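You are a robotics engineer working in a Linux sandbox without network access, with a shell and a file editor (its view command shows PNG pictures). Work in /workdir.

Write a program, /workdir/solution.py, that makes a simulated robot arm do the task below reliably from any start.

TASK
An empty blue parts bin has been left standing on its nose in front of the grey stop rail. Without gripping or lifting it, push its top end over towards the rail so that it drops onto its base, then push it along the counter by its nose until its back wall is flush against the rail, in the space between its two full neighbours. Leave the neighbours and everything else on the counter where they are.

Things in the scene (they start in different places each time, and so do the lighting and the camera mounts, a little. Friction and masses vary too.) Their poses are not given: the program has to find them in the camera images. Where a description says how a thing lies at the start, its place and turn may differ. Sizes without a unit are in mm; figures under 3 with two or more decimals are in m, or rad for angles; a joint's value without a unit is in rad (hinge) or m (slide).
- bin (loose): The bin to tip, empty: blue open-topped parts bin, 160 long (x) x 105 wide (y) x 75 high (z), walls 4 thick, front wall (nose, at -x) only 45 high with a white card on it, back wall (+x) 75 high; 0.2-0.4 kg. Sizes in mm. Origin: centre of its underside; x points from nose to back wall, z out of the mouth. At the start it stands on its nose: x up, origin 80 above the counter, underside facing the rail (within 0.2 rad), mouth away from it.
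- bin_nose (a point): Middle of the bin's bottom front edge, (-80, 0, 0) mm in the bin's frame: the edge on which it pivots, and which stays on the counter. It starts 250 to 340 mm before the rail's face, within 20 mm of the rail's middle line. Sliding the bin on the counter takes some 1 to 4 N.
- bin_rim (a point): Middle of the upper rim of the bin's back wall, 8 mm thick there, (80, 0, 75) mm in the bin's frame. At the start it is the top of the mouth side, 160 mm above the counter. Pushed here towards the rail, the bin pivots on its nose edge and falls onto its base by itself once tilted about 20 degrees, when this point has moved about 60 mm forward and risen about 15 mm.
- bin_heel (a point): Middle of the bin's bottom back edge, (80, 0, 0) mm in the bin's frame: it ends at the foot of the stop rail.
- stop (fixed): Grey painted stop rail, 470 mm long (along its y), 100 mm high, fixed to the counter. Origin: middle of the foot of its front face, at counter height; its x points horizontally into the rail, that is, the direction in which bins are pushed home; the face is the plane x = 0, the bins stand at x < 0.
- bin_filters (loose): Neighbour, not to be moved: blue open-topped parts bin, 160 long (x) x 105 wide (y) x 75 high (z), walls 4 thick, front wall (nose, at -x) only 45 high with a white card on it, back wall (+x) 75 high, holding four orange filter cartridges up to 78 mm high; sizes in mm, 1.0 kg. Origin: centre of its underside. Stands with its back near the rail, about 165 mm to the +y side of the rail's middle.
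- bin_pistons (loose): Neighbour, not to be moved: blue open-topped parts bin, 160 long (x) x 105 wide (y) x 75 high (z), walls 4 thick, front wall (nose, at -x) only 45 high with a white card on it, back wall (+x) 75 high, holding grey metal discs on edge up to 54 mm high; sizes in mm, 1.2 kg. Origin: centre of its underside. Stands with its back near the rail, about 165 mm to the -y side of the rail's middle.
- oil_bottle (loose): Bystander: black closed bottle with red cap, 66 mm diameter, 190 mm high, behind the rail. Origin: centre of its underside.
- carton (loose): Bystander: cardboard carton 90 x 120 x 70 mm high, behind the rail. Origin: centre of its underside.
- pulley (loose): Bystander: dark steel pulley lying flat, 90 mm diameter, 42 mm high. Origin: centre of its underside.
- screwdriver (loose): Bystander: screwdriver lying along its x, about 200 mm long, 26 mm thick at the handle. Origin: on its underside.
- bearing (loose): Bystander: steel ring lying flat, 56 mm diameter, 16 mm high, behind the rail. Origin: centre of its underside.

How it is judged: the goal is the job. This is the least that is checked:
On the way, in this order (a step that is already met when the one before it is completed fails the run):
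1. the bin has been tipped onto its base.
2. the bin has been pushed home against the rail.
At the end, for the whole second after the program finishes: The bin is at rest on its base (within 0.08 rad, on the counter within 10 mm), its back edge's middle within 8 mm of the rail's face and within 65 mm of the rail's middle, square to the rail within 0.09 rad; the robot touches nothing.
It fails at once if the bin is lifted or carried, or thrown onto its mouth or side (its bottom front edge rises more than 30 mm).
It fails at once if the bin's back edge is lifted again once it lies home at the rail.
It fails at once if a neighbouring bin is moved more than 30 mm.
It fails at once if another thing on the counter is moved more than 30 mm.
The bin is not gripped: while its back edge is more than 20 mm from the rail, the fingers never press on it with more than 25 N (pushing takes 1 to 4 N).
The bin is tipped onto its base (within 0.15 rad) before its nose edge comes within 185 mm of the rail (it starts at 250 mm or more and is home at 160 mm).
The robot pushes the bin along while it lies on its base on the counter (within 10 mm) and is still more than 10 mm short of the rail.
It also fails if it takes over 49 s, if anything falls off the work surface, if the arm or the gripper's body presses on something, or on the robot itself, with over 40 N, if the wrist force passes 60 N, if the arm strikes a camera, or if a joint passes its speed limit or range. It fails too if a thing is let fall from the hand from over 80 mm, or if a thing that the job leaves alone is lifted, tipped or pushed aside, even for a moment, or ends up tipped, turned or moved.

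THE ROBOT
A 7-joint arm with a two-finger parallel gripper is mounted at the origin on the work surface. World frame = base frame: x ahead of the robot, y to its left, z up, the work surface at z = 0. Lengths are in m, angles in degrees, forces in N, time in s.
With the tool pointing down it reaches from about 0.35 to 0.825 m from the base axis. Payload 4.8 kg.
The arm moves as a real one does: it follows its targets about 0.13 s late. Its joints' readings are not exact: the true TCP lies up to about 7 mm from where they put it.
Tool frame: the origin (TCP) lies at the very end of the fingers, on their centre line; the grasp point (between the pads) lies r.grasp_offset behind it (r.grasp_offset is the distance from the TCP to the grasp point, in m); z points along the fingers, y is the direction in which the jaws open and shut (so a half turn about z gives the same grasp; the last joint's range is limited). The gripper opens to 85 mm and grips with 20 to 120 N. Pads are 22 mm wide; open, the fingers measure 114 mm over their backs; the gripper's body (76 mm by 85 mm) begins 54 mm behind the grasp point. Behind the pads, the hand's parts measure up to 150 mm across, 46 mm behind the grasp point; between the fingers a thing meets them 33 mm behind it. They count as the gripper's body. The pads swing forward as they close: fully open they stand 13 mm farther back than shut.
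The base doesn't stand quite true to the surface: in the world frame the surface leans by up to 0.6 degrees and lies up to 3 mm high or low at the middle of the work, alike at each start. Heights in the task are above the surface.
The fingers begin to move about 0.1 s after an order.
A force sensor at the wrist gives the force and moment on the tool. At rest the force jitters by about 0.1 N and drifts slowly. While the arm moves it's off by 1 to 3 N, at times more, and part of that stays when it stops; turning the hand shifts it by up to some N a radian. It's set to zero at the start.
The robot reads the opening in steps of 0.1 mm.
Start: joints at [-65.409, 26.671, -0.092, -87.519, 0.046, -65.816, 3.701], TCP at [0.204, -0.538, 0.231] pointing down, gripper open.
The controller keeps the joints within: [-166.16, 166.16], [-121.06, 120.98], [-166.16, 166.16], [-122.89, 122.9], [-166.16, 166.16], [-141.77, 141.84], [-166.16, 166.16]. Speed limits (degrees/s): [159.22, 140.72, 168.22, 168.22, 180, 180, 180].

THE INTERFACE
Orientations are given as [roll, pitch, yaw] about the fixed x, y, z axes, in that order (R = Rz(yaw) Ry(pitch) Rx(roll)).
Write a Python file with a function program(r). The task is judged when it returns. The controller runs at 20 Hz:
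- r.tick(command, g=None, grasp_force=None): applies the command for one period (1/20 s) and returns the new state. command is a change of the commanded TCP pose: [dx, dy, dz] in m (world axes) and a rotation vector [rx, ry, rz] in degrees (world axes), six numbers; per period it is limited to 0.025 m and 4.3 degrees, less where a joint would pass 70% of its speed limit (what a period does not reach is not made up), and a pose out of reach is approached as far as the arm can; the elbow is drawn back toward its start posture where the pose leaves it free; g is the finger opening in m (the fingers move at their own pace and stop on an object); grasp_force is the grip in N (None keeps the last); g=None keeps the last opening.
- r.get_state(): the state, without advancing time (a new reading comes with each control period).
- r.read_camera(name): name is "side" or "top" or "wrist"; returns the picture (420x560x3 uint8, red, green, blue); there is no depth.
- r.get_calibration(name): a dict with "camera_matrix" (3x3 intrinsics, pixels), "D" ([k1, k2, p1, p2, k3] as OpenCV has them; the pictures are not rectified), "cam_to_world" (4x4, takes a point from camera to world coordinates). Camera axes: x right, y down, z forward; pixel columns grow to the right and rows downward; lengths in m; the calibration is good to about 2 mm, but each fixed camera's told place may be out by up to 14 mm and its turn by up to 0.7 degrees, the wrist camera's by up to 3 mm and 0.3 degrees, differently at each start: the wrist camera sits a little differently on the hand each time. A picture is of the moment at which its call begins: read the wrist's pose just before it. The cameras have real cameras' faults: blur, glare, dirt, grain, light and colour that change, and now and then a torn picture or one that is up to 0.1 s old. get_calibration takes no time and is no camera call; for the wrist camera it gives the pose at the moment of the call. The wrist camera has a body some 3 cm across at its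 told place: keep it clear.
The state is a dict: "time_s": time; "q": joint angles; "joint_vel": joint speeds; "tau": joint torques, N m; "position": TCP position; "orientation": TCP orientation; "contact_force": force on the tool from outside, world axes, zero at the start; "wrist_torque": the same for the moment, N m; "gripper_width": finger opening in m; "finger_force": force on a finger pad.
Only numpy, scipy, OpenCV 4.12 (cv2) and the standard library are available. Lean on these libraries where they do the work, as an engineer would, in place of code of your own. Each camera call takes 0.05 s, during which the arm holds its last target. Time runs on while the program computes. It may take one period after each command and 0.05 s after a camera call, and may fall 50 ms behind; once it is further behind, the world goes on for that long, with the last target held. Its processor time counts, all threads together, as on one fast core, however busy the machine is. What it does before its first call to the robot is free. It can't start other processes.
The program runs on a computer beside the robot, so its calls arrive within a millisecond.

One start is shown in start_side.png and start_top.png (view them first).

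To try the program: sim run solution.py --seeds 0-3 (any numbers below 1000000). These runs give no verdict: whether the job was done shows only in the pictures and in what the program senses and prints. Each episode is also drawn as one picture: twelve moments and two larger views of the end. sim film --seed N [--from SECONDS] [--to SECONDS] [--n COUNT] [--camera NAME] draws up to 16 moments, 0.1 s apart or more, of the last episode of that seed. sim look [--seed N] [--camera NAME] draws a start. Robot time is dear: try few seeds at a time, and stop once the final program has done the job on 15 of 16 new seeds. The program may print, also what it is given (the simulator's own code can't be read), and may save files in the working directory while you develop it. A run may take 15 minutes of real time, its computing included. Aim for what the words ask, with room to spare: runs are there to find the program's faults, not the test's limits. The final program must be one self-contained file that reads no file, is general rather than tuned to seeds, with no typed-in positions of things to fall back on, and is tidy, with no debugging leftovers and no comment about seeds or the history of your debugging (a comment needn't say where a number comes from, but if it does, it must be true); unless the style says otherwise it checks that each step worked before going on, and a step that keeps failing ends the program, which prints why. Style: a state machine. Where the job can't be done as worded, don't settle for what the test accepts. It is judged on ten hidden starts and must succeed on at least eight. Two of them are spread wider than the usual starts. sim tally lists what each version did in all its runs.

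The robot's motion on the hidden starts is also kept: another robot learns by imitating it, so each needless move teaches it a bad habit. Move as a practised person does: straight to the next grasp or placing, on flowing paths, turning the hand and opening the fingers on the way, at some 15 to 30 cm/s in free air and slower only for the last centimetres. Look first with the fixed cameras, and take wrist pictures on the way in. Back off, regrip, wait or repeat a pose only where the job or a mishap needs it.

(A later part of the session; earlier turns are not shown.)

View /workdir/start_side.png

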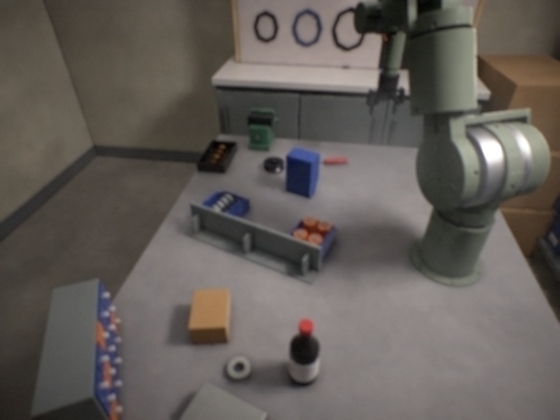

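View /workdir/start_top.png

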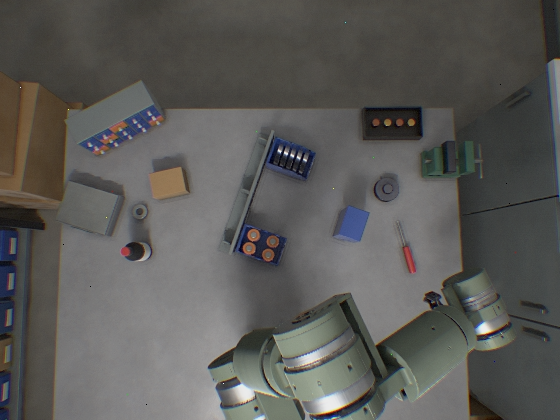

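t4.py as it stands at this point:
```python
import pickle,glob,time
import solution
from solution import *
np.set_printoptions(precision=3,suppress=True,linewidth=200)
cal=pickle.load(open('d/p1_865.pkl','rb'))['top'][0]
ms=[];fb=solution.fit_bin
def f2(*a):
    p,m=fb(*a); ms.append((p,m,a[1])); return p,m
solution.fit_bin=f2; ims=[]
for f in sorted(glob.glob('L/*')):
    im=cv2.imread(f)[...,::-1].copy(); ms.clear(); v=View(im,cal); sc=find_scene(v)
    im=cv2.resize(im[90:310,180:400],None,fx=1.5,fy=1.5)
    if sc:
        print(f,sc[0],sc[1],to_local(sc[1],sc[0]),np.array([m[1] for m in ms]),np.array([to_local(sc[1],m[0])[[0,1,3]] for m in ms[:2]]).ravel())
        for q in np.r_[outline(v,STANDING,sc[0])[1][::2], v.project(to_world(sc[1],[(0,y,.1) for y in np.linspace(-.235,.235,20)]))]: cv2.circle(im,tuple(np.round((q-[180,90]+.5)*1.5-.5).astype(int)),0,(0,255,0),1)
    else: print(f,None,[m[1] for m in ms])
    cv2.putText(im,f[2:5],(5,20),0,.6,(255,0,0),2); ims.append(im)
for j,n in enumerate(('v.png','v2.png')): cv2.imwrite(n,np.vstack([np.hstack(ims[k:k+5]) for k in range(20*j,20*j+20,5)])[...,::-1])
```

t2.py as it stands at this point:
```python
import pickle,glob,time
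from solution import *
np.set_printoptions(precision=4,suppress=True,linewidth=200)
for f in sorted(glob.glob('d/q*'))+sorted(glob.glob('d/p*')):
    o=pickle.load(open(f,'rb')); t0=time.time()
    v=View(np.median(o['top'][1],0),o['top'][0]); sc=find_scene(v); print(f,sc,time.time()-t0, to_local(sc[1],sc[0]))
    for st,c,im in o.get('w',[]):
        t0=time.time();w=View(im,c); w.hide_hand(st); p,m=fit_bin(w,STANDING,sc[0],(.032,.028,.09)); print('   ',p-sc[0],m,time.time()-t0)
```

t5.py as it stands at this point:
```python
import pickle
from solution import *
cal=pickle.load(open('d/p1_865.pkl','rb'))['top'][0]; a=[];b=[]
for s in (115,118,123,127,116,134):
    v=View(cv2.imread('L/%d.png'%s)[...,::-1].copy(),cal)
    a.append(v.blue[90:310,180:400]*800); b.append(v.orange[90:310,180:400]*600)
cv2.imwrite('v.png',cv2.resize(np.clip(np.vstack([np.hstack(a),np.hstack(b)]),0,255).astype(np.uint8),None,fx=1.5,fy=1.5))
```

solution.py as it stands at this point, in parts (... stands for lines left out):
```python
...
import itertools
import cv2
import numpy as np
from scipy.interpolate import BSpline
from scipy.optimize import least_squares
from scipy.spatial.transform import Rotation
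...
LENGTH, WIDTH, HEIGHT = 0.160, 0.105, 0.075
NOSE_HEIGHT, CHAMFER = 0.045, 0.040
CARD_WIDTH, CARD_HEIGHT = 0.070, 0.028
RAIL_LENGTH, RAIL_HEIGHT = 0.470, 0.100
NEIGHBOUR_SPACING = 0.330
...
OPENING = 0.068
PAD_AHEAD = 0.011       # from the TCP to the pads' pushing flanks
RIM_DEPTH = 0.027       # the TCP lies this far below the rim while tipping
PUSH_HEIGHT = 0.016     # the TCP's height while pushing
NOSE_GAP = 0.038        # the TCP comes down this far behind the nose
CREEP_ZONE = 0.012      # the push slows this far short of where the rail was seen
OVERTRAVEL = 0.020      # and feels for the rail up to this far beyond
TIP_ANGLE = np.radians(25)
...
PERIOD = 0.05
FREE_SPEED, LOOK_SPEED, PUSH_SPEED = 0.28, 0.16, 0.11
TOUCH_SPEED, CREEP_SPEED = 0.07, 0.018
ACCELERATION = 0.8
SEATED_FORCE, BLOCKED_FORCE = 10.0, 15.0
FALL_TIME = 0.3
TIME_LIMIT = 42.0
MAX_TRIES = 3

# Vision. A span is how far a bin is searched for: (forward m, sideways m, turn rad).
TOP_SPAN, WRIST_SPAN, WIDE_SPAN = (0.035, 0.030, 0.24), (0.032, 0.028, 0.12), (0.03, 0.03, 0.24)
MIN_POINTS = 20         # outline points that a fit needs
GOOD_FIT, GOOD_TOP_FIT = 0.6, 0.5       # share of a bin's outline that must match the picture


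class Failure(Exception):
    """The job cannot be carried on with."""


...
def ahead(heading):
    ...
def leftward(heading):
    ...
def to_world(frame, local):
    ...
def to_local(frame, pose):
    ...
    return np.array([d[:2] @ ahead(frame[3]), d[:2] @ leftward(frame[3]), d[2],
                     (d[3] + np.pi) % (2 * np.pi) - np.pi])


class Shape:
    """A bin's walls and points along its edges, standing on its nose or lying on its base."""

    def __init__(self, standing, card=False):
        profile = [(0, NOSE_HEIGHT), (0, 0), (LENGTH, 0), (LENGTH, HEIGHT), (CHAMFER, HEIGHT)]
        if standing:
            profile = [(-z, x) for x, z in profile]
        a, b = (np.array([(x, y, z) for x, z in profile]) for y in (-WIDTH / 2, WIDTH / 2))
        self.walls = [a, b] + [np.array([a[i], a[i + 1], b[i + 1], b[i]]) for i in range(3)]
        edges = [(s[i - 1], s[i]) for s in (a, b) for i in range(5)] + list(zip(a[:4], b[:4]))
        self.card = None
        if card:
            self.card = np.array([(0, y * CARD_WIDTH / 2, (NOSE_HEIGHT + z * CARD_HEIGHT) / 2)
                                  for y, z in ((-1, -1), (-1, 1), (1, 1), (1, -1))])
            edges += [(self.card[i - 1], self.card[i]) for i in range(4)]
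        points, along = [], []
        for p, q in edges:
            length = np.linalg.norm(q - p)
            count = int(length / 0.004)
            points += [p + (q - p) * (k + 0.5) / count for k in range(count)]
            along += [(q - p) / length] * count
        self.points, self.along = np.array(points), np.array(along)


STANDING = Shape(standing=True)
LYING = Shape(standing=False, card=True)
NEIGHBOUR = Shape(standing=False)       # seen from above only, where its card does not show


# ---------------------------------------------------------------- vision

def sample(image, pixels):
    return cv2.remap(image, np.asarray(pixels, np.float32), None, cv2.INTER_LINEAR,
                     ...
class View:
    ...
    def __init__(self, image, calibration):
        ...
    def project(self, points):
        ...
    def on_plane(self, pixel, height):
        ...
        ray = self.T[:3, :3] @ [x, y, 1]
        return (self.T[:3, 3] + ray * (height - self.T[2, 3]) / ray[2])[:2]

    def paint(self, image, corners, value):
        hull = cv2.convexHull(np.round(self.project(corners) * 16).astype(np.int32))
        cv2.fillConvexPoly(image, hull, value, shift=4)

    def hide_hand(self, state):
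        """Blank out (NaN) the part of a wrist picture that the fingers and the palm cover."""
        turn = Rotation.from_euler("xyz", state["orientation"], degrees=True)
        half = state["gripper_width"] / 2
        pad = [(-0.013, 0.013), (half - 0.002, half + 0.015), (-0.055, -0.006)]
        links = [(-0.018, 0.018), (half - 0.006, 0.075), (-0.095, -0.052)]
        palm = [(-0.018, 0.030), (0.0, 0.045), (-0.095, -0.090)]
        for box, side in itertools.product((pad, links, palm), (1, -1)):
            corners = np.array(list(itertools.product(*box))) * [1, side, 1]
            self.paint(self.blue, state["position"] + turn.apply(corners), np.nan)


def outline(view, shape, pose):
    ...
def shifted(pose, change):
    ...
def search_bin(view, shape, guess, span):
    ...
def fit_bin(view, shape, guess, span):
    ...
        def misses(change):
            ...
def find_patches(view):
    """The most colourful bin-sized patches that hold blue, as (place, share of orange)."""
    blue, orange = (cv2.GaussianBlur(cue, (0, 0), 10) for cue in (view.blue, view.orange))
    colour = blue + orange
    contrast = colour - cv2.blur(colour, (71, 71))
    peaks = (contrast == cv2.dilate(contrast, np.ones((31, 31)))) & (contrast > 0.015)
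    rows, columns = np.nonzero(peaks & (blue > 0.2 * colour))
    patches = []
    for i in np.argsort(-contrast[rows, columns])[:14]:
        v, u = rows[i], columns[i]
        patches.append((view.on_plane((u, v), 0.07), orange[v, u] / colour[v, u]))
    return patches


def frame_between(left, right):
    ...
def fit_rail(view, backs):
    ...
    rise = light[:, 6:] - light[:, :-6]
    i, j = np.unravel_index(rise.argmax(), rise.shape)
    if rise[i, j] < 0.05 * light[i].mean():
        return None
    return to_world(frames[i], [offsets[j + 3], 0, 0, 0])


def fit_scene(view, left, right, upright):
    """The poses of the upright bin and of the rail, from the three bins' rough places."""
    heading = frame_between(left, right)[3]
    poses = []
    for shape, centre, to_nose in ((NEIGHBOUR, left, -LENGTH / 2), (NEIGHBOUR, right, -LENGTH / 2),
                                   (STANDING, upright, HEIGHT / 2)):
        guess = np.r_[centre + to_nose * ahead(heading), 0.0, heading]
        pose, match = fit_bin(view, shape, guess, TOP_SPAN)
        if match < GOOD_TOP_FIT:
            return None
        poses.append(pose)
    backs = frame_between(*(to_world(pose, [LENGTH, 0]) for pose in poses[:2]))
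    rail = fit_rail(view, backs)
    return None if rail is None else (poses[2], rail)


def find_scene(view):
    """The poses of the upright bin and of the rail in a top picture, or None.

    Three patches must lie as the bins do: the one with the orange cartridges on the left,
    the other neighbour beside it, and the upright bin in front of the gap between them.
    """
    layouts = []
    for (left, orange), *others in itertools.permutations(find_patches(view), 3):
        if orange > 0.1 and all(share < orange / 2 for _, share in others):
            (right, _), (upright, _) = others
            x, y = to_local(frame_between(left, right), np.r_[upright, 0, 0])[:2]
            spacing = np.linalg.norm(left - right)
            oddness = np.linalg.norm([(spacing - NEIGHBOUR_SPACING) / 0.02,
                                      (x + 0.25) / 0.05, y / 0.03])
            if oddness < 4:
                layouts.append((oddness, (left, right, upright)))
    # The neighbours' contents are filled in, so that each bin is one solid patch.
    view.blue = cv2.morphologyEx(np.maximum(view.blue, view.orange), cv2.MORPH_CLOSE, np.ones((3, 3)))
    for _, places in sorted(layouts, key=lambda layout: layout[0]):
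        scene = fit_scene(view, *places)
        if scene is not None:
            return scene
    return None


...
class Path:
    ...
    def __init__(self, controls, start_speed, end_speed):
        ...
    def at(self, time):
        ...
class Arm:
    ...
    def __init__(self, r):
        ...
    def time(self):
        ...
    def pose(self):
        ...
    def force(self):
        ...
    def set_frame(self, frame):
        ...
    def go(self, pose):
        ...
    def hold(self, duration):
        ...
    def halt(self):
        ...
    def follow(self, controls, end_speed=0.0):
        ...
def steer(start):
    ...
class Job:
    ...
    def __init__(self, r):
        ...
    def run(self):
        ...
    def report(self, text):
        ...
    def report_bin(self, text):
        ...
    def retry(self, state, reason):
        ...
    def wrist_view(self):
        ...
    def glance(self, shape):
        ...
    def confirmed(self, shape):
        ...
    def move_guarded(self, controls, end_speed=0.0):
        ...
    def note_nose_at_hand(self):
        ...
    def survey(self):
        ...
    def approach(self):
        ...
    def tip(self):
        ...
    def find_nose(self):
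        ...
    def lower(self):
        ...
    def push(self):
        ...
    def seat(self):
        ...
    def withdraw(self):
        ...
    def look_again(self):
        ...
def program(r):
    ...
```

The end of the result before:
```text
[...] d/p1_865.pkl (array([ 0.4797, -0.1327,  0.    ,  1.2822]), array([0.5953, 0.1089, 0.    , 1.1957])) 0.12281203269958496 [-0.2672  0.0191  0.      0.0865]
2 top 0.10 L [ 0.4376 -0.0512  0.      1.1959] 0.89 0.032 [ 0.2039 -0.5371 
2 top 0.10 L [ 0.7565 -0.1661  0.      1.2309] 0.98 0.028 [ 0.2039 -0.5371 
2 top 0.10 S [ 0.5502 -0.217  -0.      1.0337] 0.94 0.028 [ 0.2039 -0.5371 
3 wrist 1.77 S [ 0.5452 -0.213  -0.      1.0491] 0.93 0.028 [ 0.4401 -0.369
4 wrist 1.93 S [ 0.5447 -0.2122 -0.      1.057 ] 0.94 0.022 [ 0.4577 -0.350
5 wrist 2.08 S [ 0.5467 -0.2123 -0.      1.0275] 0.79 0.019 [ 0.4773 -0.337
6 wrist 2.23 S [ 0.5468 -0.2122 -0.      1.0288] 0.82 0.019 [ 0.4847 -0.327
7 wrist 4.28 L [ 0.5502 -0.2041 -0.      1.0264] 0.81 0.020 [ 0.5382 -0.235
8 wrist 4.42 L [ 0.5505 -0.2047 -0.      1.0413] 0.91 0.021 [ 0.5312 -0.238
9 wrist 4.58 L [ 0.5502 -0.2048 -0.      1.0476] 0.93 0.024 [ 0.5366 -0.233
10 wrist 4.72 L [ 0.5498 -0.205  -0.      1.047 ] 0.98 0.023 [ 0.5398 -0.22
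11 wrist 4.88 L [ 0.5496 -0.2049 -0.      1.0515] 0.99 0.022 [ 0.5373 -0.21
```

```bash
cd /workdir; python3 - <<'E'
s=open('solution.py').read()
def rep(a,b):
    global s
    assert a in s,a
    s=s.replace(a,b)
rep("def __init__(self, standing, card=False):","def __init__(self, standing, card=False, lowest=0.0):")
rep("""        self.points, self.along = np.array(points), np.array(along)
""","""        used = np.array(points)[:, 2] > lowest - 1e-6
        self.points, self.along = np.array(points)[used], np.array(along)[used]
""")
rep("""NEIGHBOUR = Shape(standing=False)       # seen from above only, where its card does not show""",
"""# From straight above the card does not show, and upright walls mirror the counter.
NEIGHBOUR = Shape(standing=False)
STANDING_TOP = Shape(standing=True, lowest=LENGTH)""")
rep("(STANDING, upright, HEIGHT / 2)","(STANDING_TOP, upright, HEIGHT / 2)")
rep("cv2.MORPH_CLOSE, np.ones((3, 3))","cv2.MORPH_CLOSE, np.ones((7, 7))")
open('solution.py','w').write(s)
E
python3 t4.py; python3 t2.py
```

```text
L/100.png [ 0.555 -0.022  0.     1.389] [0.647 0.21  0.    1.226] [-0.25   0.009  0.     0.163] [0.975 0.888 1.   ] [-0.159  0.164 -0.012 -0.159 -0.162 -0.002]
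L/101.png [ 0.494 -0.234  0.     1.299] [0.584 0.066 0.    1.356] [-0.312  0.024  0.    -0.057] [1.    0.988 1.   ] [-0.164  0.168  0.009 -0.17  -0.17   0.001]
L/102.png [ 0.446 -0.244  0.     1.328] [0.52  0.016 0.    1.3  ] [-0.27   0.002  0.     0.028] [0.995 0.994 1.   ] [-0.163  0.163 -0.01  -0.165 -0.164  0.018]
L/103.png [ 0.508 -0.225  0.     1.516] [0.524 0.036 0.    1.46 ] [-0.261 -0.013  0.     0.056] [1.    0.994 1.   ] [-0.167  0.162  0.015 -0.171 -0.161 -0.023]
L/104.png [ 0.513 -0.203  0.     1.19 ] [0.627 0.079 0.    1.225] [-0.304  0.011  0.    -0.035] [0.981 0.976 1.   ] [-0.167  0.167  0.002 -0.165 -0.168  0.   ]
L/105.png [ 0.605 -0.078  0.     1.346] [0.671 0.22  0.    1.33 ] [-0.305 -0.007  0.     0.016] [0.956 0.882 1.   ] [-0.169  0.169  0.004 -0.161 -0.167 -0.011]
L/106.png [ 0.656 -0.134  0.     1.23 ] [0.703 0.109 0.    1.358] [-0.247 -0.006  0.    -0.128] [0.95  0.871 1.   ] [-0.171  0.169 -0.043 -0.163 -0.158 -0.025]
L/107.png [ 0.566 -0.187  0.     1.612] [0.597 0.1   0.    1.415] [-0.289 -0.013  0.     0.197] [1.    0.887 1.   ] [-0.171  0.168 -0.016 -0.173 -0.17   0.032]
L/108.png [ 0.583 -0.314  0.     1.427] [ 0.665 -0.005  0.     1.27 ] [-0.319 -0.013  0.     0.157] [1.    0.984 1.   ] [-0.172  0.171 -0.006 -0.174 -0.168 -0.016]
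L/109.png [ 0.497 -0.107  0.     1.27 ] [0.571 0.168 0.    1.272] [-0.285 -0.01   0.    -0.001] [1.    0.967 1.   ] [-0.167  0.17   0.002 -0.167 -0.171  0.004]
L/110.png [ 0.512 -0.124  0.     1.422] [0.6   0.178 0.    1.345] [-0.314  0.018  0.     0.078] [1.   0.98 1.  ] [-0.173  0.168 -0.024 -0.175 -0.163 -0.01 ]
L/111.png [ 0.627 -0.223  0.     1.582] [0.66  0.039 0.    1.407] [-0.264 -0.01   0.     0.175] [1.    0.989 1.   ] [-0.168  0.162  0.003 -0.172 -0.166  0.026]
L/112.png [ 0.558 -0.229  0.     1.074] [0.684 0.077 0.    1.188] [-0.331  0.003  0.    -0.113] [1.    0.947 1.   ] [-0.173  0.167  0.008 -0.167 -0.165 -0.02 ]
L/113.png [ 0.425 -0.259  0.     1.236] [0.503 0.021 0.    1.374] [-0.29   0.022  0.    -0.138] [1.    0.994 1.   ] [-0.172  0.166 -0.006 -0.17  -0.166  0.005]
L/114.png [ 0.571 -0.318  0.     1.386] [ 0.638 -0.039  0.     1.388] [-0.287  0.015  0.    -0.002] [1.    0.965 1.   ] [-0.165  0.173 -0.036 -0.17  -0.17   0.019]
L/115.png [ 0.645 -0.319  0.     1.426] [0.677 0.022 0.    1.454] [-0.342 -0.008  0.    -0.028] [1.   0.93 1.  ] [-0.176  0.174 -0.035 -0.174 -0.171  0.017]
L/116.png [ 0.588 -0.225  0.     1.503] [0.616 0.07  0.    1.504] [-0.296  0.008  0.    -0.002] [1.   0.91 1.  ] [-0.174  0.171 -0.022 -0.162 -0.163 -0.024]
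L/117.png [ 0.525 -0.19   0.     1.258] [0.596 0.092 0.    1.298] [-0.291 -0.008  0.    -0.04 ] [1.    0.891 1.   ] [-0.172  0.167 -0.011 -0.166 -0.164 -0.005]
L/118.png [ 0.629 -0.151  0.     1.459] [0.695 0.131 0.    1.284] [-0.29  -0.017  0.     0.175] [0.953 0.934 1.   ] [-0.171  0.167  0.017 -0.169 -0.169 -0.003]
L/119.png [ 0.516 -0.202  0.     1.045] [0.589 0.059 0.    1.239] [-0.27  -0.016  0.    -0.194] [1.    0.963 1.   ] [-0.169  0.17   0.009 -0.175 -0.167 -0.026]
L/120.png [ 0.63  -0.2    0.     1.347] [0.687 0.076 0.    1.401] [-0.282  0.009  0.    -0.054] [1.    0.984 1.   ] [-0.16   0.169 -0.015 -0.168 -0.166 -0.006]
L/121.png [ 0.609 -0.288  0.     1.324] [ 0.678 -0.014  0.     1.381] [-0.282  0.016  0.    -0.057] [1.    0.953 1.   ] [-0.172  0.164 -0.011 -0.166 -0.164  0.011]
L/122.png [ 0.566 -0.268  0.     1.098] [ 0.645 -0.021  0.     1.28 ] [-0.259  0.005  0.    -0.182] [1.    0.973 1.   ] [-0.163  0.169 -0.008 -0.169 -0.167 -0.01 ]
L/123.png [ 0.543 -0.296  0.     1.136] [ 0.659 -0.003  0.     1.248] [-0.315  0.017  0.    -0.112] [0.985 0.944 1.   ] [-0.164  0.171 -0.031 -0.166 -0.17   0.024]
L/124.png [ 0.619 -0.229  0.     1.451] [0.684 0.042 0.    1.424] [-0.277  0.025  0.     0.027] [1.    0.968 1.   ] [-0.169  0.172 -0.027 -0.164 -0.167 -0.004]
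L/125.png [ 0.534 -0.262  0.     1.42 ] [0.648 0.046 0.    1.269] [-0.328  0.016  0.     0.151] [1.    0.929 1.   ] [-0.173  0.162  0.019 -0.169 -0.159 -0.043]
L/126.png [ 0.559 -0.257  0.     1.673] [0.576 0.064 0.    1.5  ] [-0.321 -0.005  0.     0.173] [0.995 0.952 1.   ] [-0.168  0.168 -0.033 -0.174 -0.16  -0.016]
L/127.png None [np.float64(1.0), np.float64(0.3878787878787879)]
L/128.png [ 0.519 -0.244  0.     1.445] [0.611 0.068 0.    1.322] [-0.325  0.013  0.     0.123] [1.    0.958 1.   ] [-0.166  0.167 -0.016 -0.164 -0.16  -0.029]
L/129.png [ 0.575 -0.277  0.     1.417] [ 0.613 -0.015  0.     1.48 ] [-0.264  0.013  0.    -0.063] [1. 1. 1.] [-0.164  0.159  0.025 -0.174 -0.165  0.014]
L/130.png [ 0.594 -0.29   0.     1.295] [ 0.67  -0.037  0.     1.297] [-0.264  0.004  0.    -0.002] [0.99  0.989 1.   ] [-0.165  0.161  0.005 -0.167 -0.161 -0.002]
L/131.png [ 0.468 -0.272  0.     1.251] [0.601 0.025 0.    1.224] [-0.325  0.024  0.     0.028] [1.    0.994 1.   ] [-0.166  0.168  0.012 -0.166 -0.165 -0.031]
L/132.png [ 0.594 -0.181  0.     1.67 ] [0.621 0.08  0.    1.479] [-0.262  0.003  0.     0.191] [0.995 0.935 1.   ] [-0.163  0.159  0.024 -0.165 -0.163  0.001]
L/133.png [ 0.538 -0.281  0.     1.518] [ 0.583 -0.007  0.     1.37 ] [-0.278 -0.011  0.     0.148] [0.986 0.982 1.   ] [-0.168  0.162  0.008 -0.172 -0.163  0.002]
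L/134.png [ 0.524 -0.279  0.     1.518] [0.585 0.022 0.    1.437] [-0.306  0.021  0.     0.08 ] [1.    0.988 1.   ] [-0.17   0.169 -0.012 -0.174 -0.161 -0.037]
L/135.png [ 0.643 -0.121  0.     1.501] [0.654 0.194 0.    1.492] [-0.316 -0.013  0.     0.008] [0.989 0.956 1.   ] [-0.161  0.165 -0.024 -0.174 -0.16  -0.012]
L/136.png [ 0.477 -0.249  0.     1.188] [0.55  0.005 0.    1.312] [-0.264  0.005  0.    -0.124] [1. 1. 1.] [-0.173  0.171 -0.023 -0.175 -0.169  0.015]
L/137.png [ 0.617 -0.141  0.     1.326] [0.67  0.146 0.    1.398] [-0.292  0.003  0.    -0.072] [1.    0.894 1.   ] [-0.174  0.164  0.009 -0.166 -0.165 -0.   ]
L/138.png [ 0.631 -0.083  0.     1.363] [0.661 0.174 0.    1.494] [-0.259  0.01   0.    -0.131] [0.995 0.865 1.   ] [-0.174  0.171 -0.034 -0.172 -0.161 -0.029]
L/139.png [ 0.613 -0.202  0.     1.069] [0.695 0.034 0.    1.189] [-0.249 -0.012  0.    -0.12 ] [1.    0.933 1.   ] [-0.163  0.169 -0.036 -0.173 -0.159 -0.026]
d/q_2177.pkl (array([ 0.5493, -0.2149,  0.    ,  1.0526]), array([0.6572, 0.053 , 0.    , 1.2244])) 0.14380979537963867 [-0.2886  0.0106  0.     -0.1718]
    [-0.005   0.0038  0.     -0.0087] 0.9065934065934066 0.026166677474975586
    [-0.0055  0.004   0.     -0.0193] 0.8957055214723927 0.02541065216064453
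d/q_2179.pkl (array([ 0.5627, -0.2104,  0.    ,  1.2234]), array([0.6261, 0.1169, 0.    , 1.3799])) 0.1297624111175537 [-0.3333  0.0002  0.     -0.1565]
    [0.0043 0.0141 0.     0.0187] 0.8930817610062893 0.02236008644104004
    [0.004  0.0143 0.     0.0257] 0.8774193548387097 0.02180790901184082
d/q_2180.pkl (array([ 0.509 , -0.2287,  0.    ,  1.0964]), array([0.603 , 0.036 , 0.    , 1.2188])) 0.1264326572418213 [-0.2809 -0.003   0.     -0.1224]
    [ 0.0157 -0.0093  0.     -0.0173] 0.782051282051282 0.022472143173217773
    [ 0.0156 -0.0091  0.     -0.0265] 0.8092105263157895 0.021088361740112305
d/p0_866.pkl (array([ 0.6577, -0.1346,  0.    ,  1.4578]), array([0.6843, 0.175 , 0.    , 1.486 ])) 0.11454224586486816 [-0.3107  0.0002  0.     -0.0282]
d/p1_865.pkl (array([ 0.4779, -0.1317,  0.    ,  1.2851]), array([0.5953, 0.1092, 0.    , 1.1966])) 0.1218876838684082 [-0.2672  0.0213  0.      0.0885]
```

```bash
cd /workdir; cat > t5.py <<'E'
import pickle,solution
from solution import *
cal=pickle.load(open('d/p1_865.pkl','rb'))['top'][0]; a=[]
fb=solution.fit_bin
def f2(v,sh,g,sp):
    p,m=fb(v,sh,g,sp); q=search_bin(v,sh,g,sp); print(g,q,p,m)
    im=cv2.cvtColor(cv2.resize(np.clip(v.blue[100:290,190:380]*800,0,255).astype(np.uint8),None,fx=4,fy=4),8)
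    for pp,c in ((g,(255,0,0)),(p,(0,255,0))):
        for x in outline(v,sh,pp)[1]: cv2.circle(im,tuple(np.round((x-[190,100]+.5)*4).astype(int)),1,c,-1)
    a.append(im); return p,m
solution.fit_bin=f2
find_scene(View(cv2.imread('L/127.png')[...,::-1].copy(),cal))
cv2.imwrite('v.png',np.hstack(a))
E
python3 t5.py
```

View /workdir/v.png

```text
[ 0.42340664 -0.04351537  0.          1.60026269] [ 0.41475427 -0.05544213  0.          1.44026269] [ 0.41396866 -0.05545697  0.          1.42270367] 1.0
[ 0.74946087 -0.03390495  0.          1.60026269] [ 0.75271736 -0.04256277  0.          1.52026269] [ 0.75103584 -0.03395153  0.          1.41653769] 0.3878787878787879
```

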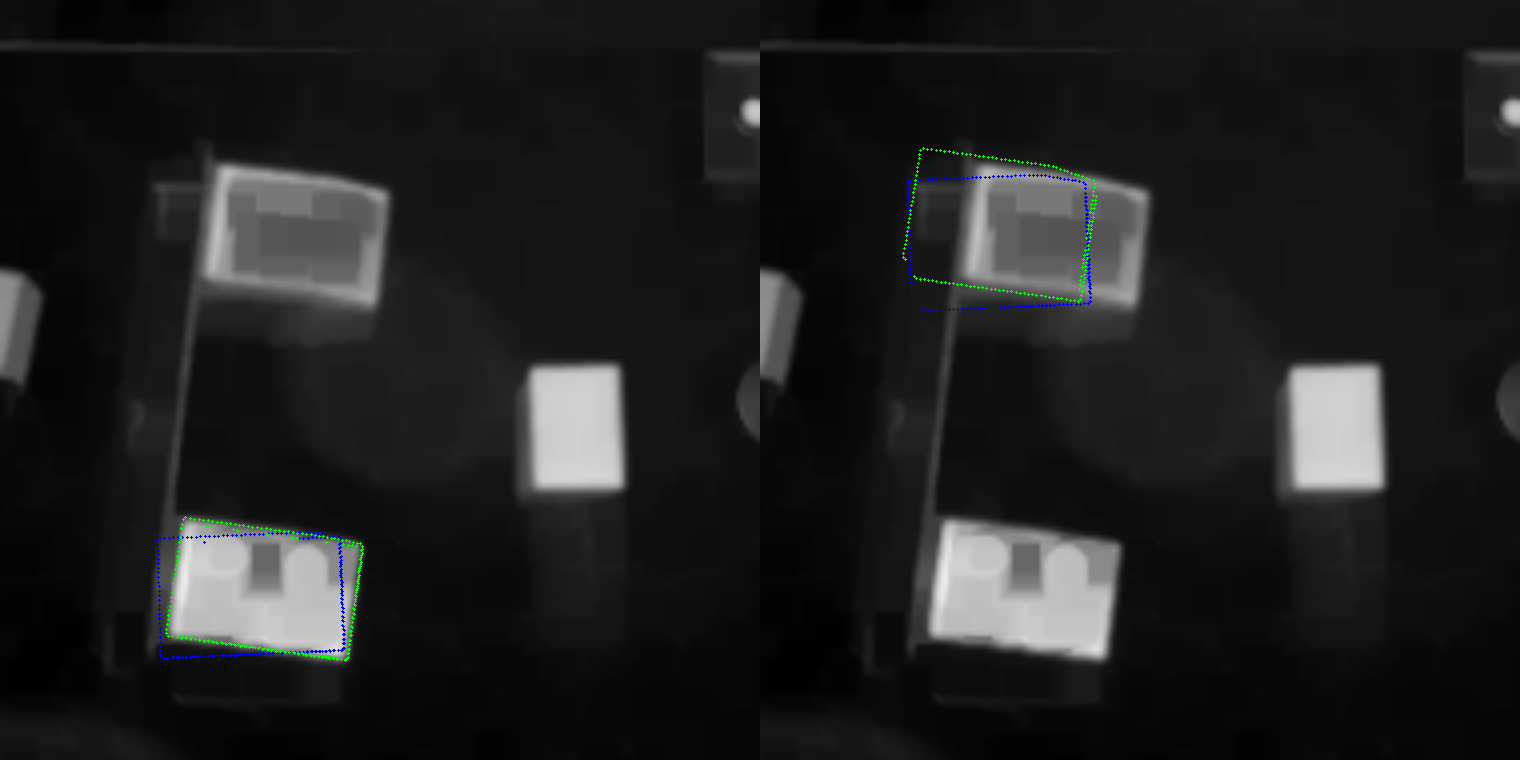

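```bash
cd /workdir; python3 - <<'E'
s=open('solution.py').read()
def rep(a,b):
    global s
    assert a in s,a
    s=s.replace(a,b)
def between(a,b,new):
    global s
    s=s[:s.index(a)]+new+s[s.index(b):]
rep("""    # The neighbours' contents are filled in, so that each bin is one solid patch.
    view.blue = cv2.morphologyEx(np.maximum(view.blue, view.orange), cv2.MORPH_CLOSE, np.ones((7, 7)))
""","")
rep("""    layouts = []
""","""    view.fill_bins()
    layouts = []
""")
rep("    def hide_hand(",'''    def fill_bins(self):
        """Count the neighbours' contents as blue, so that each bin is one solid patch."""
        colour = np.maximum(self.blue, self.orange)
        self.blue = cv2.morphologyEx(colour, cv2.MORPH_CLOSE, np.ones((7, 7)))

    def hide_hand(''')
rep('''"""The most colourful bin-sized patches that hold blue, as (place, share of orange)."""
    blue, orange = (cv2.GaussianBlur(cue, (0, 0), 10) for cue in (view.blue, view.orange))
    colour = blue + orange
''','''"""The most colourful bin-sized patches, as (place, share of orange)."""
    colour, orange = (cv2.GaussianBlur(cue, (0, 0), 11) for cue in (view.blue, view.orange))
''')
rep("np.nonzero(peaks & (blue > 0.2 * colour))","np.nonzero(peaks & (orange < 0.6 * colour))")
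between("def fit_scene","def find_scene",'''def fit_scene(view, left, right, upright):
    """The poses of the upright bin and of the rail, from the three bins' rough places."""
    heading = frame_between(left, right)[3]
    guess = shifted(np.r_[left, 0.0, heading], [-LENGTH / 2, 0, 0])
    left_bin, left_match = fit_bin(view, NEIGHBOUR, guess, TOP_SPAN)
    guess = shifted(left_bin, [0, -NEIGHBOUR_SPACING, 0])
    right_bin, right_match = fit_bin(view, NEIGHBOUR, guess, TOP_SPAN)
    backs = frame_between(to_world(left_bin, [LENGTH, 0]), to_world(right_bin, [LENGTH, 0]))
    guess = shifted(np.r_[upright, 0.0, backs[3]], [HEIGHT / 2, 0, 0])
    upright_bin, match = fit_bin(view, STANDING_TOP, guess, TOP_SPAN)
    if min(left_match, right_match, match) < GOOD_FIT:
        return None
    rail = fit_rail(view, backs)
    return None if rail is None else (upright_bin, rail)


''')
rep("GOOD_FIT, GOOD_TOP_FIT = 0.6, 0.5       # share of a bin's outline","GOOD_FIT = 0.6          # share of a bin's visible outline")
rep("(0.035, 0.030, 0.24)","(0.040, 0.030, 0.24)")
rep("if oddness < 4:","if oddness < 5:")
rep("if orange > 0.1 and","if orange > 0.08 and")
open('solution.py','w').write(s)
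E
python3 t4.py | cut -c1-130; cat solution.py shim.py > dev.py; sim run dev.py --seeds 2-5
```

```text
L/100.png [ 0.554 -0.022  0.     1.389] [0.648 0.21  0.    1.225] [-0.25   0.009  0.     0.164] [0.981 0.887 1.   ] [-0.159  0.164
L/101.png [ 0.494 -0.234  0.     1.301] [0.584 0.066 0.    1.356] [-0.312  0.024  0.    -0.054] [1.    0.982 1.   ] [-0.164  0.168
L/102.png [ 0.445 -0.244  0.     1.331] [0.519 0.015 0.    1.3  ] [-0.269  0.002  0.     0.031] [1. 1. 1.] [-0.162  0.163 -0.009 -
L/103.png [ 0.508 -0.225  0.     1.533] [0.524 0.036 0.    1.465] [-0.261 -0.011  0.     0.068] [1.    0.994 1.   ] [-0.167  0.164
L/104.png [ 0.514 -0.203  0.     1.189] [0.627 0.079 0.    1.225] [-0.304  0.011  0.    -0.036] [0.977 0.988 1.   ] [-0.167  0.167
L/105.png [ 0.605 -0.078  0.     1.343] [0.672 0.221 0.    1.33 ] [-0.306 -0.006  0.     0.013] [0.978 0.982 1.   ] [-0.171  0.169
L/106.png [ 0.656 -0.134  0.     1.229] [0.703 0.109 0.    1.358] [-0.247 -0.005  0.    -0.129] [0.95  0.891 1.   ] [-0.171  0.169
L/107.png [ 0.566 -0.187  0.     1.607] [0.597 0.099 0.    1.415] [-0.288 -0.014  0.     0.192] [1.   0.88 1.  ] [-0.17   0.168 -0
L/108.png [ 0.583 -0.313  0.     1.426] [ 0.665 -0.005  0.     1.27 ] [-0.319 -0.013  0.     0.156] [1.    0.978 1.   ] [-0.172  0
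L/109.png [ 0.497 -0.107  0.     1.267] [0.572 0.169 0.    1.271] [-0.286 -0.01   0.    -0.004] [1.    0.955 1.   ] [-0.168  0.17 
L/110.png [ 0.512 -0.124  0.     1.422] [0.6   0.178 0.    1.344] [-0.314  0.018  0.     0.078] [1.    0.968 1.   ] [-0.173  0.168
L/111.png [ 0.627 -0.223  0.     1.575] [0.66  0.039 0.    1.407] [-0.264 -0.01   0.     0.168] [1.    0.989 1.   ] [-0.168  0.162
L/112.png [ 0.558 -0.229  0.     1.078] [0.684 0.076 0.    1.188] [-0.33   0.003  0.    -0.11 ] [1.    0.965 1.   ] [-0.172  0.167
L/113.png [ 0.425 -0.258  0.     1.239] [0.503 0.021 0.    1.374] [-0.289  0.023  0.    -0.135] [1.    0.994 1.   ] [-0.172  0.166
L/114.png [ 0.571 -0.318  0.     1.389] [ 0.638 -0.039  0.     1.388] [-0.287  0.015  0.     0.002] [1.    0.975 1.   ] [-0.165  0
L/115.png [ 0.645 -0.319  0.     1.422] [0.677 0.022 0.    1.455] [-0.342 -0.008  0.    -0.033] [1.    0.953 1.   ] [-0.176  0.174
L/116.png [ 0.588 -0.225  0.     1.505] [0.615 0.071 0.    1.504] [-0.296  0.007  0.     0.002] [1.   0.96 1.  ] [-0.174  0.17  -0
L/117.png [ 0.525 -0.19   0.     1.258] [0.595 0.092 0.    1.298] [-0.29  -0.009  0.    -0.039] [1.    0.964 1.   ] [-0.172  0.166
L/118.png [ 0.629 -0.151  0.     1.46 ] [0.695 0.131 0.    1.287] [-0.29  -0.016  0.     0.173] [1.    0.972 1.   ] [-0.172  0.166
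L/119.png [ 0.516 -0.202  0.     1.042] [0.589 0.059 0.    1.239] [-0.27  -0.016  0.    -0.197] [1.    0.988 1.   ] [-0.169  0.17 
L/120.png [ 0.631 -0.201  0.     1.343] [0.686 0.076 0.    1.401] [-0.282  0.008  0.    -0.058] [0.995 0.984 1.   ] [-0.16   0.169
L/121.png [ 0.609 -0.288  0.     1.325] [ 0.678 -0.014  0.     1.382] [-0.282  0.016  0.    -0.056] [1.    0.953 1.   ] [-0.172  0
L/122.png [ 0.566 -0.268  0.     1.098] [ 0.645 -0.021  0.     1.28 ] [-0.259  0.005  0.    -0.182] [1.    0.968 1.   ] [-0.163  0
L/123.png [ 0.543 -0.296  0.     1.138] [ 0.659 -0.003  0.     1.248] [-0.315  0.017  0.    -0.11 ] [0.985 0.94  1.   ] [-0.164  0
L/124.png [ 0.619 -0.229  0.     1.452] [0.685 0.043 0.    1.423] [-0.278  0.025  0.     0.028] [1.    0.973 1.   ] [-0.17   0.172
L/125.png [ 0.534 -0.262  0.     1.414] [0.647 0.046 0.    1.271] [-0.328  0.016  0.     0.143] [1.    0.994 1.   ] [-0.172  0.162
L/126.png [ 0.559 -0.257  0.     1.671] [0.577 0.064 0.    1.5  ] [-0.321 -0.005  0.     0.171] [0.995 0.964 1.   ] [-0.168  0.168
L/127.png [ 0.553 -0.208  0.     1.578] [0.601 0.095 0.    1.455] [-0.306  0.013  0.     0.123] [1.    0.963 1.   ] [-0.171  0.169
L/128.png [ 0.519 -0.244  0.     1.442] [0.611 0.068 0.    1.322] [-0.325  0.012  0.     0.121] [1.    0.952 1.   ] [-0.166  0.167
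L/129.png [ 0.576 -0.277  0.     1.417] [ 0.613 -0.015  0.     1.481] [-0.264  0.013  0.    -0.064] [1.    0.995 1.   ] [-0.164  0
L/130.png [ 0.594 -0.289  0.     1.294] [ 0.67  -0.037  0.     1.296] [-0.264  0.004  0.    -0.002] [0.99  0.989 1.   ] [-0.165  0
L/131.png [ 0.468 -0.272  0.     1.252] [0.601 0.026 0.    1.224] [-0.325  0.024  0.     0.028] [1.    0.994 1.   ] [-0.166  0.168
L/132.png [ 0.594 -0.181  0.     1.666] [0.622 0.08  0.    1.479] [-0.262  0.004  0.     0.186] [0.995 0.971 1.   ] [-0.163  0.16 
L/133.png [ 0.538 -0.281  0.     1.524] [ 0.583 -0.007  0.     1.371] [-0.278 -0.01   0.     0.154] [0.991 0.982 1.   ] [-0.168  0
L/134.png [ 0.524 -0.279  0.     1.513] [0.585 0.022 0.    1.437] [-0.306  0.021  0.     0.076] [1.    0.994 1.   ] [-0.17   0.169
L/135.png [ 0.643 -0.121  0.     1.493] [0.654 0.194 0.    1.491] [-0.316 -0.014  0.     0.002] [0.989 0.973 1.   ] [-0.161  0.165
L/136.png [ 0.477 -0.249  0.     1.189] [0.55  0.005 0.    1.312] [-0.264  0.005  0.    -0.123] [1. 1. 1.] [-0.173  0.171 -0.024 -
L/137.png [ 0.617 -0.141  0.     1.331] [0.67  0.146 0.    1.396] [-0.292  0.003  0.    -0.065] [1.    0.894 1.   ] [-0.174  0.163
L/138.png [ 0.631 -0.083  0.     1.364] [0.66  0.175 0.    1.491] [-0.259  0.009  0.    -0.127] [0.995 0.929 1.   ] [-0.175  0.169
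L/139.png [ 0.614 -0.202  0.     1.068] [0.695 0.034 0.    1.19 ] [-0.25  -0.013  0.    -0.122] [0.99  0.933 1.   ] [-0.163  0.169
seed 2: ran (8.67 s, 0.12 s of it while the program computed)
  peaks (forces smoothed over 0.04 s; joint_speed as a share of its limit): {'wrist_N': 9.55, 'joint_speed': 0.42}
  printed:
     0.28 s  standing: nose 289 mm from the rail, +10 mm from the middle, -0.169 rad off square
     4.22 s  tipped: nose 278 mm from the rail, +8 mm from the middle, -0.207 rad off square
     6.42 s  rail felt with 13 N: nose 163 mm from the rail, -6 mm from the middle, +0.002 rad off square
     7.38 s  seen: nose 162 mm from the rail, -12 mm from the middle, +0.007 rad off square
     7.38 s  the bin is home
    d/r_10259.pkl
seed 3: ran (9.52 s, 0.12 s of it while the program computed)
  peaks (forces smoothed over 0.04 s; joint_speed as a share of its limit): {'wrist_N': 14.72, 'joint_speed': 0.36}
  printed:
     0.28 s  standing: nose 333 mm from the rail, -1 mm from the middle, -0.156 rad off square
     4.33 s  tipped: nose 325 mm from the rail, -2 mm from the middle, -0.126 rad off square
     7.28 s  rail felt with 12 N: nose 159 mm from the rail, -1 mm from the middle, +0.002 rad off square
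     8.22 s  seen: nose 160 mm from the rail, -1 mm from the middle, +0.002 rad off square
     8.22 s  the bin is home
    d/r_10258.pkl
seed 4: ran (9.18 s, 0.13 s of it while the program computed)
  peaks (forces smoothed over 0.04 s; joint_speed as a share of its limit): {'wrist_N': 13.37, 'joint_speed': 0.43}
  printed:
     0.28 s  standing: nose 281 mm from the rail, -5 mm from the middle, -0.119 rad off square
     4.08 s  tipped: nose 272 mm from the rail, -7 mm from the middle, -0.126 rad off square
     6.93 s  rail felt with 12 N: nose 152 mm from the rail, -4 mm from the middle, +0.000 rad off square
     7.88 s  seen: nose 156 mm from the rail, -4 mm from the middle, +0.003 rad off square
     7.88 s  the bin is home
    d/r_10260.pkl
seed 5: ran (9.78 s, 0.13 s of it while the program computed)
  peaks (forces smoothed over 0.04 s; joint_speed as a share of its limit): {'wrist_N': 13.25, 'joint_speed': 0.42}
  printed:
     0.28 s  standing: nose 332 mm from the rail, -8 mm from the middle, -0.175 rad off square
     4.13 s  tipped: nose 322 mm from the rail, -12 mm from the middle, -0.182 rad off square
     7.53 s  rail felt with 12 N: nose 151 mm from the rail, -10 mm from the middle, -0.000 rad off square
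     8.48 s  seen: nose 155 mm from the rail, -13 mm from the middle, +0.003 rad off square
     8.48 s  the bin is home
    d/r_10262.pkl
seed 2 drawn, picture: /workdir/pics/film_10_2.png
seed 3 drawn, picture: /workdir/pics/film_10_3.png
seed 4 drawn, picture: /workdir/pics/film_10_4.png
seed 5 drawn, picture: /workdir/pics/film_10_5.png
4 run
```

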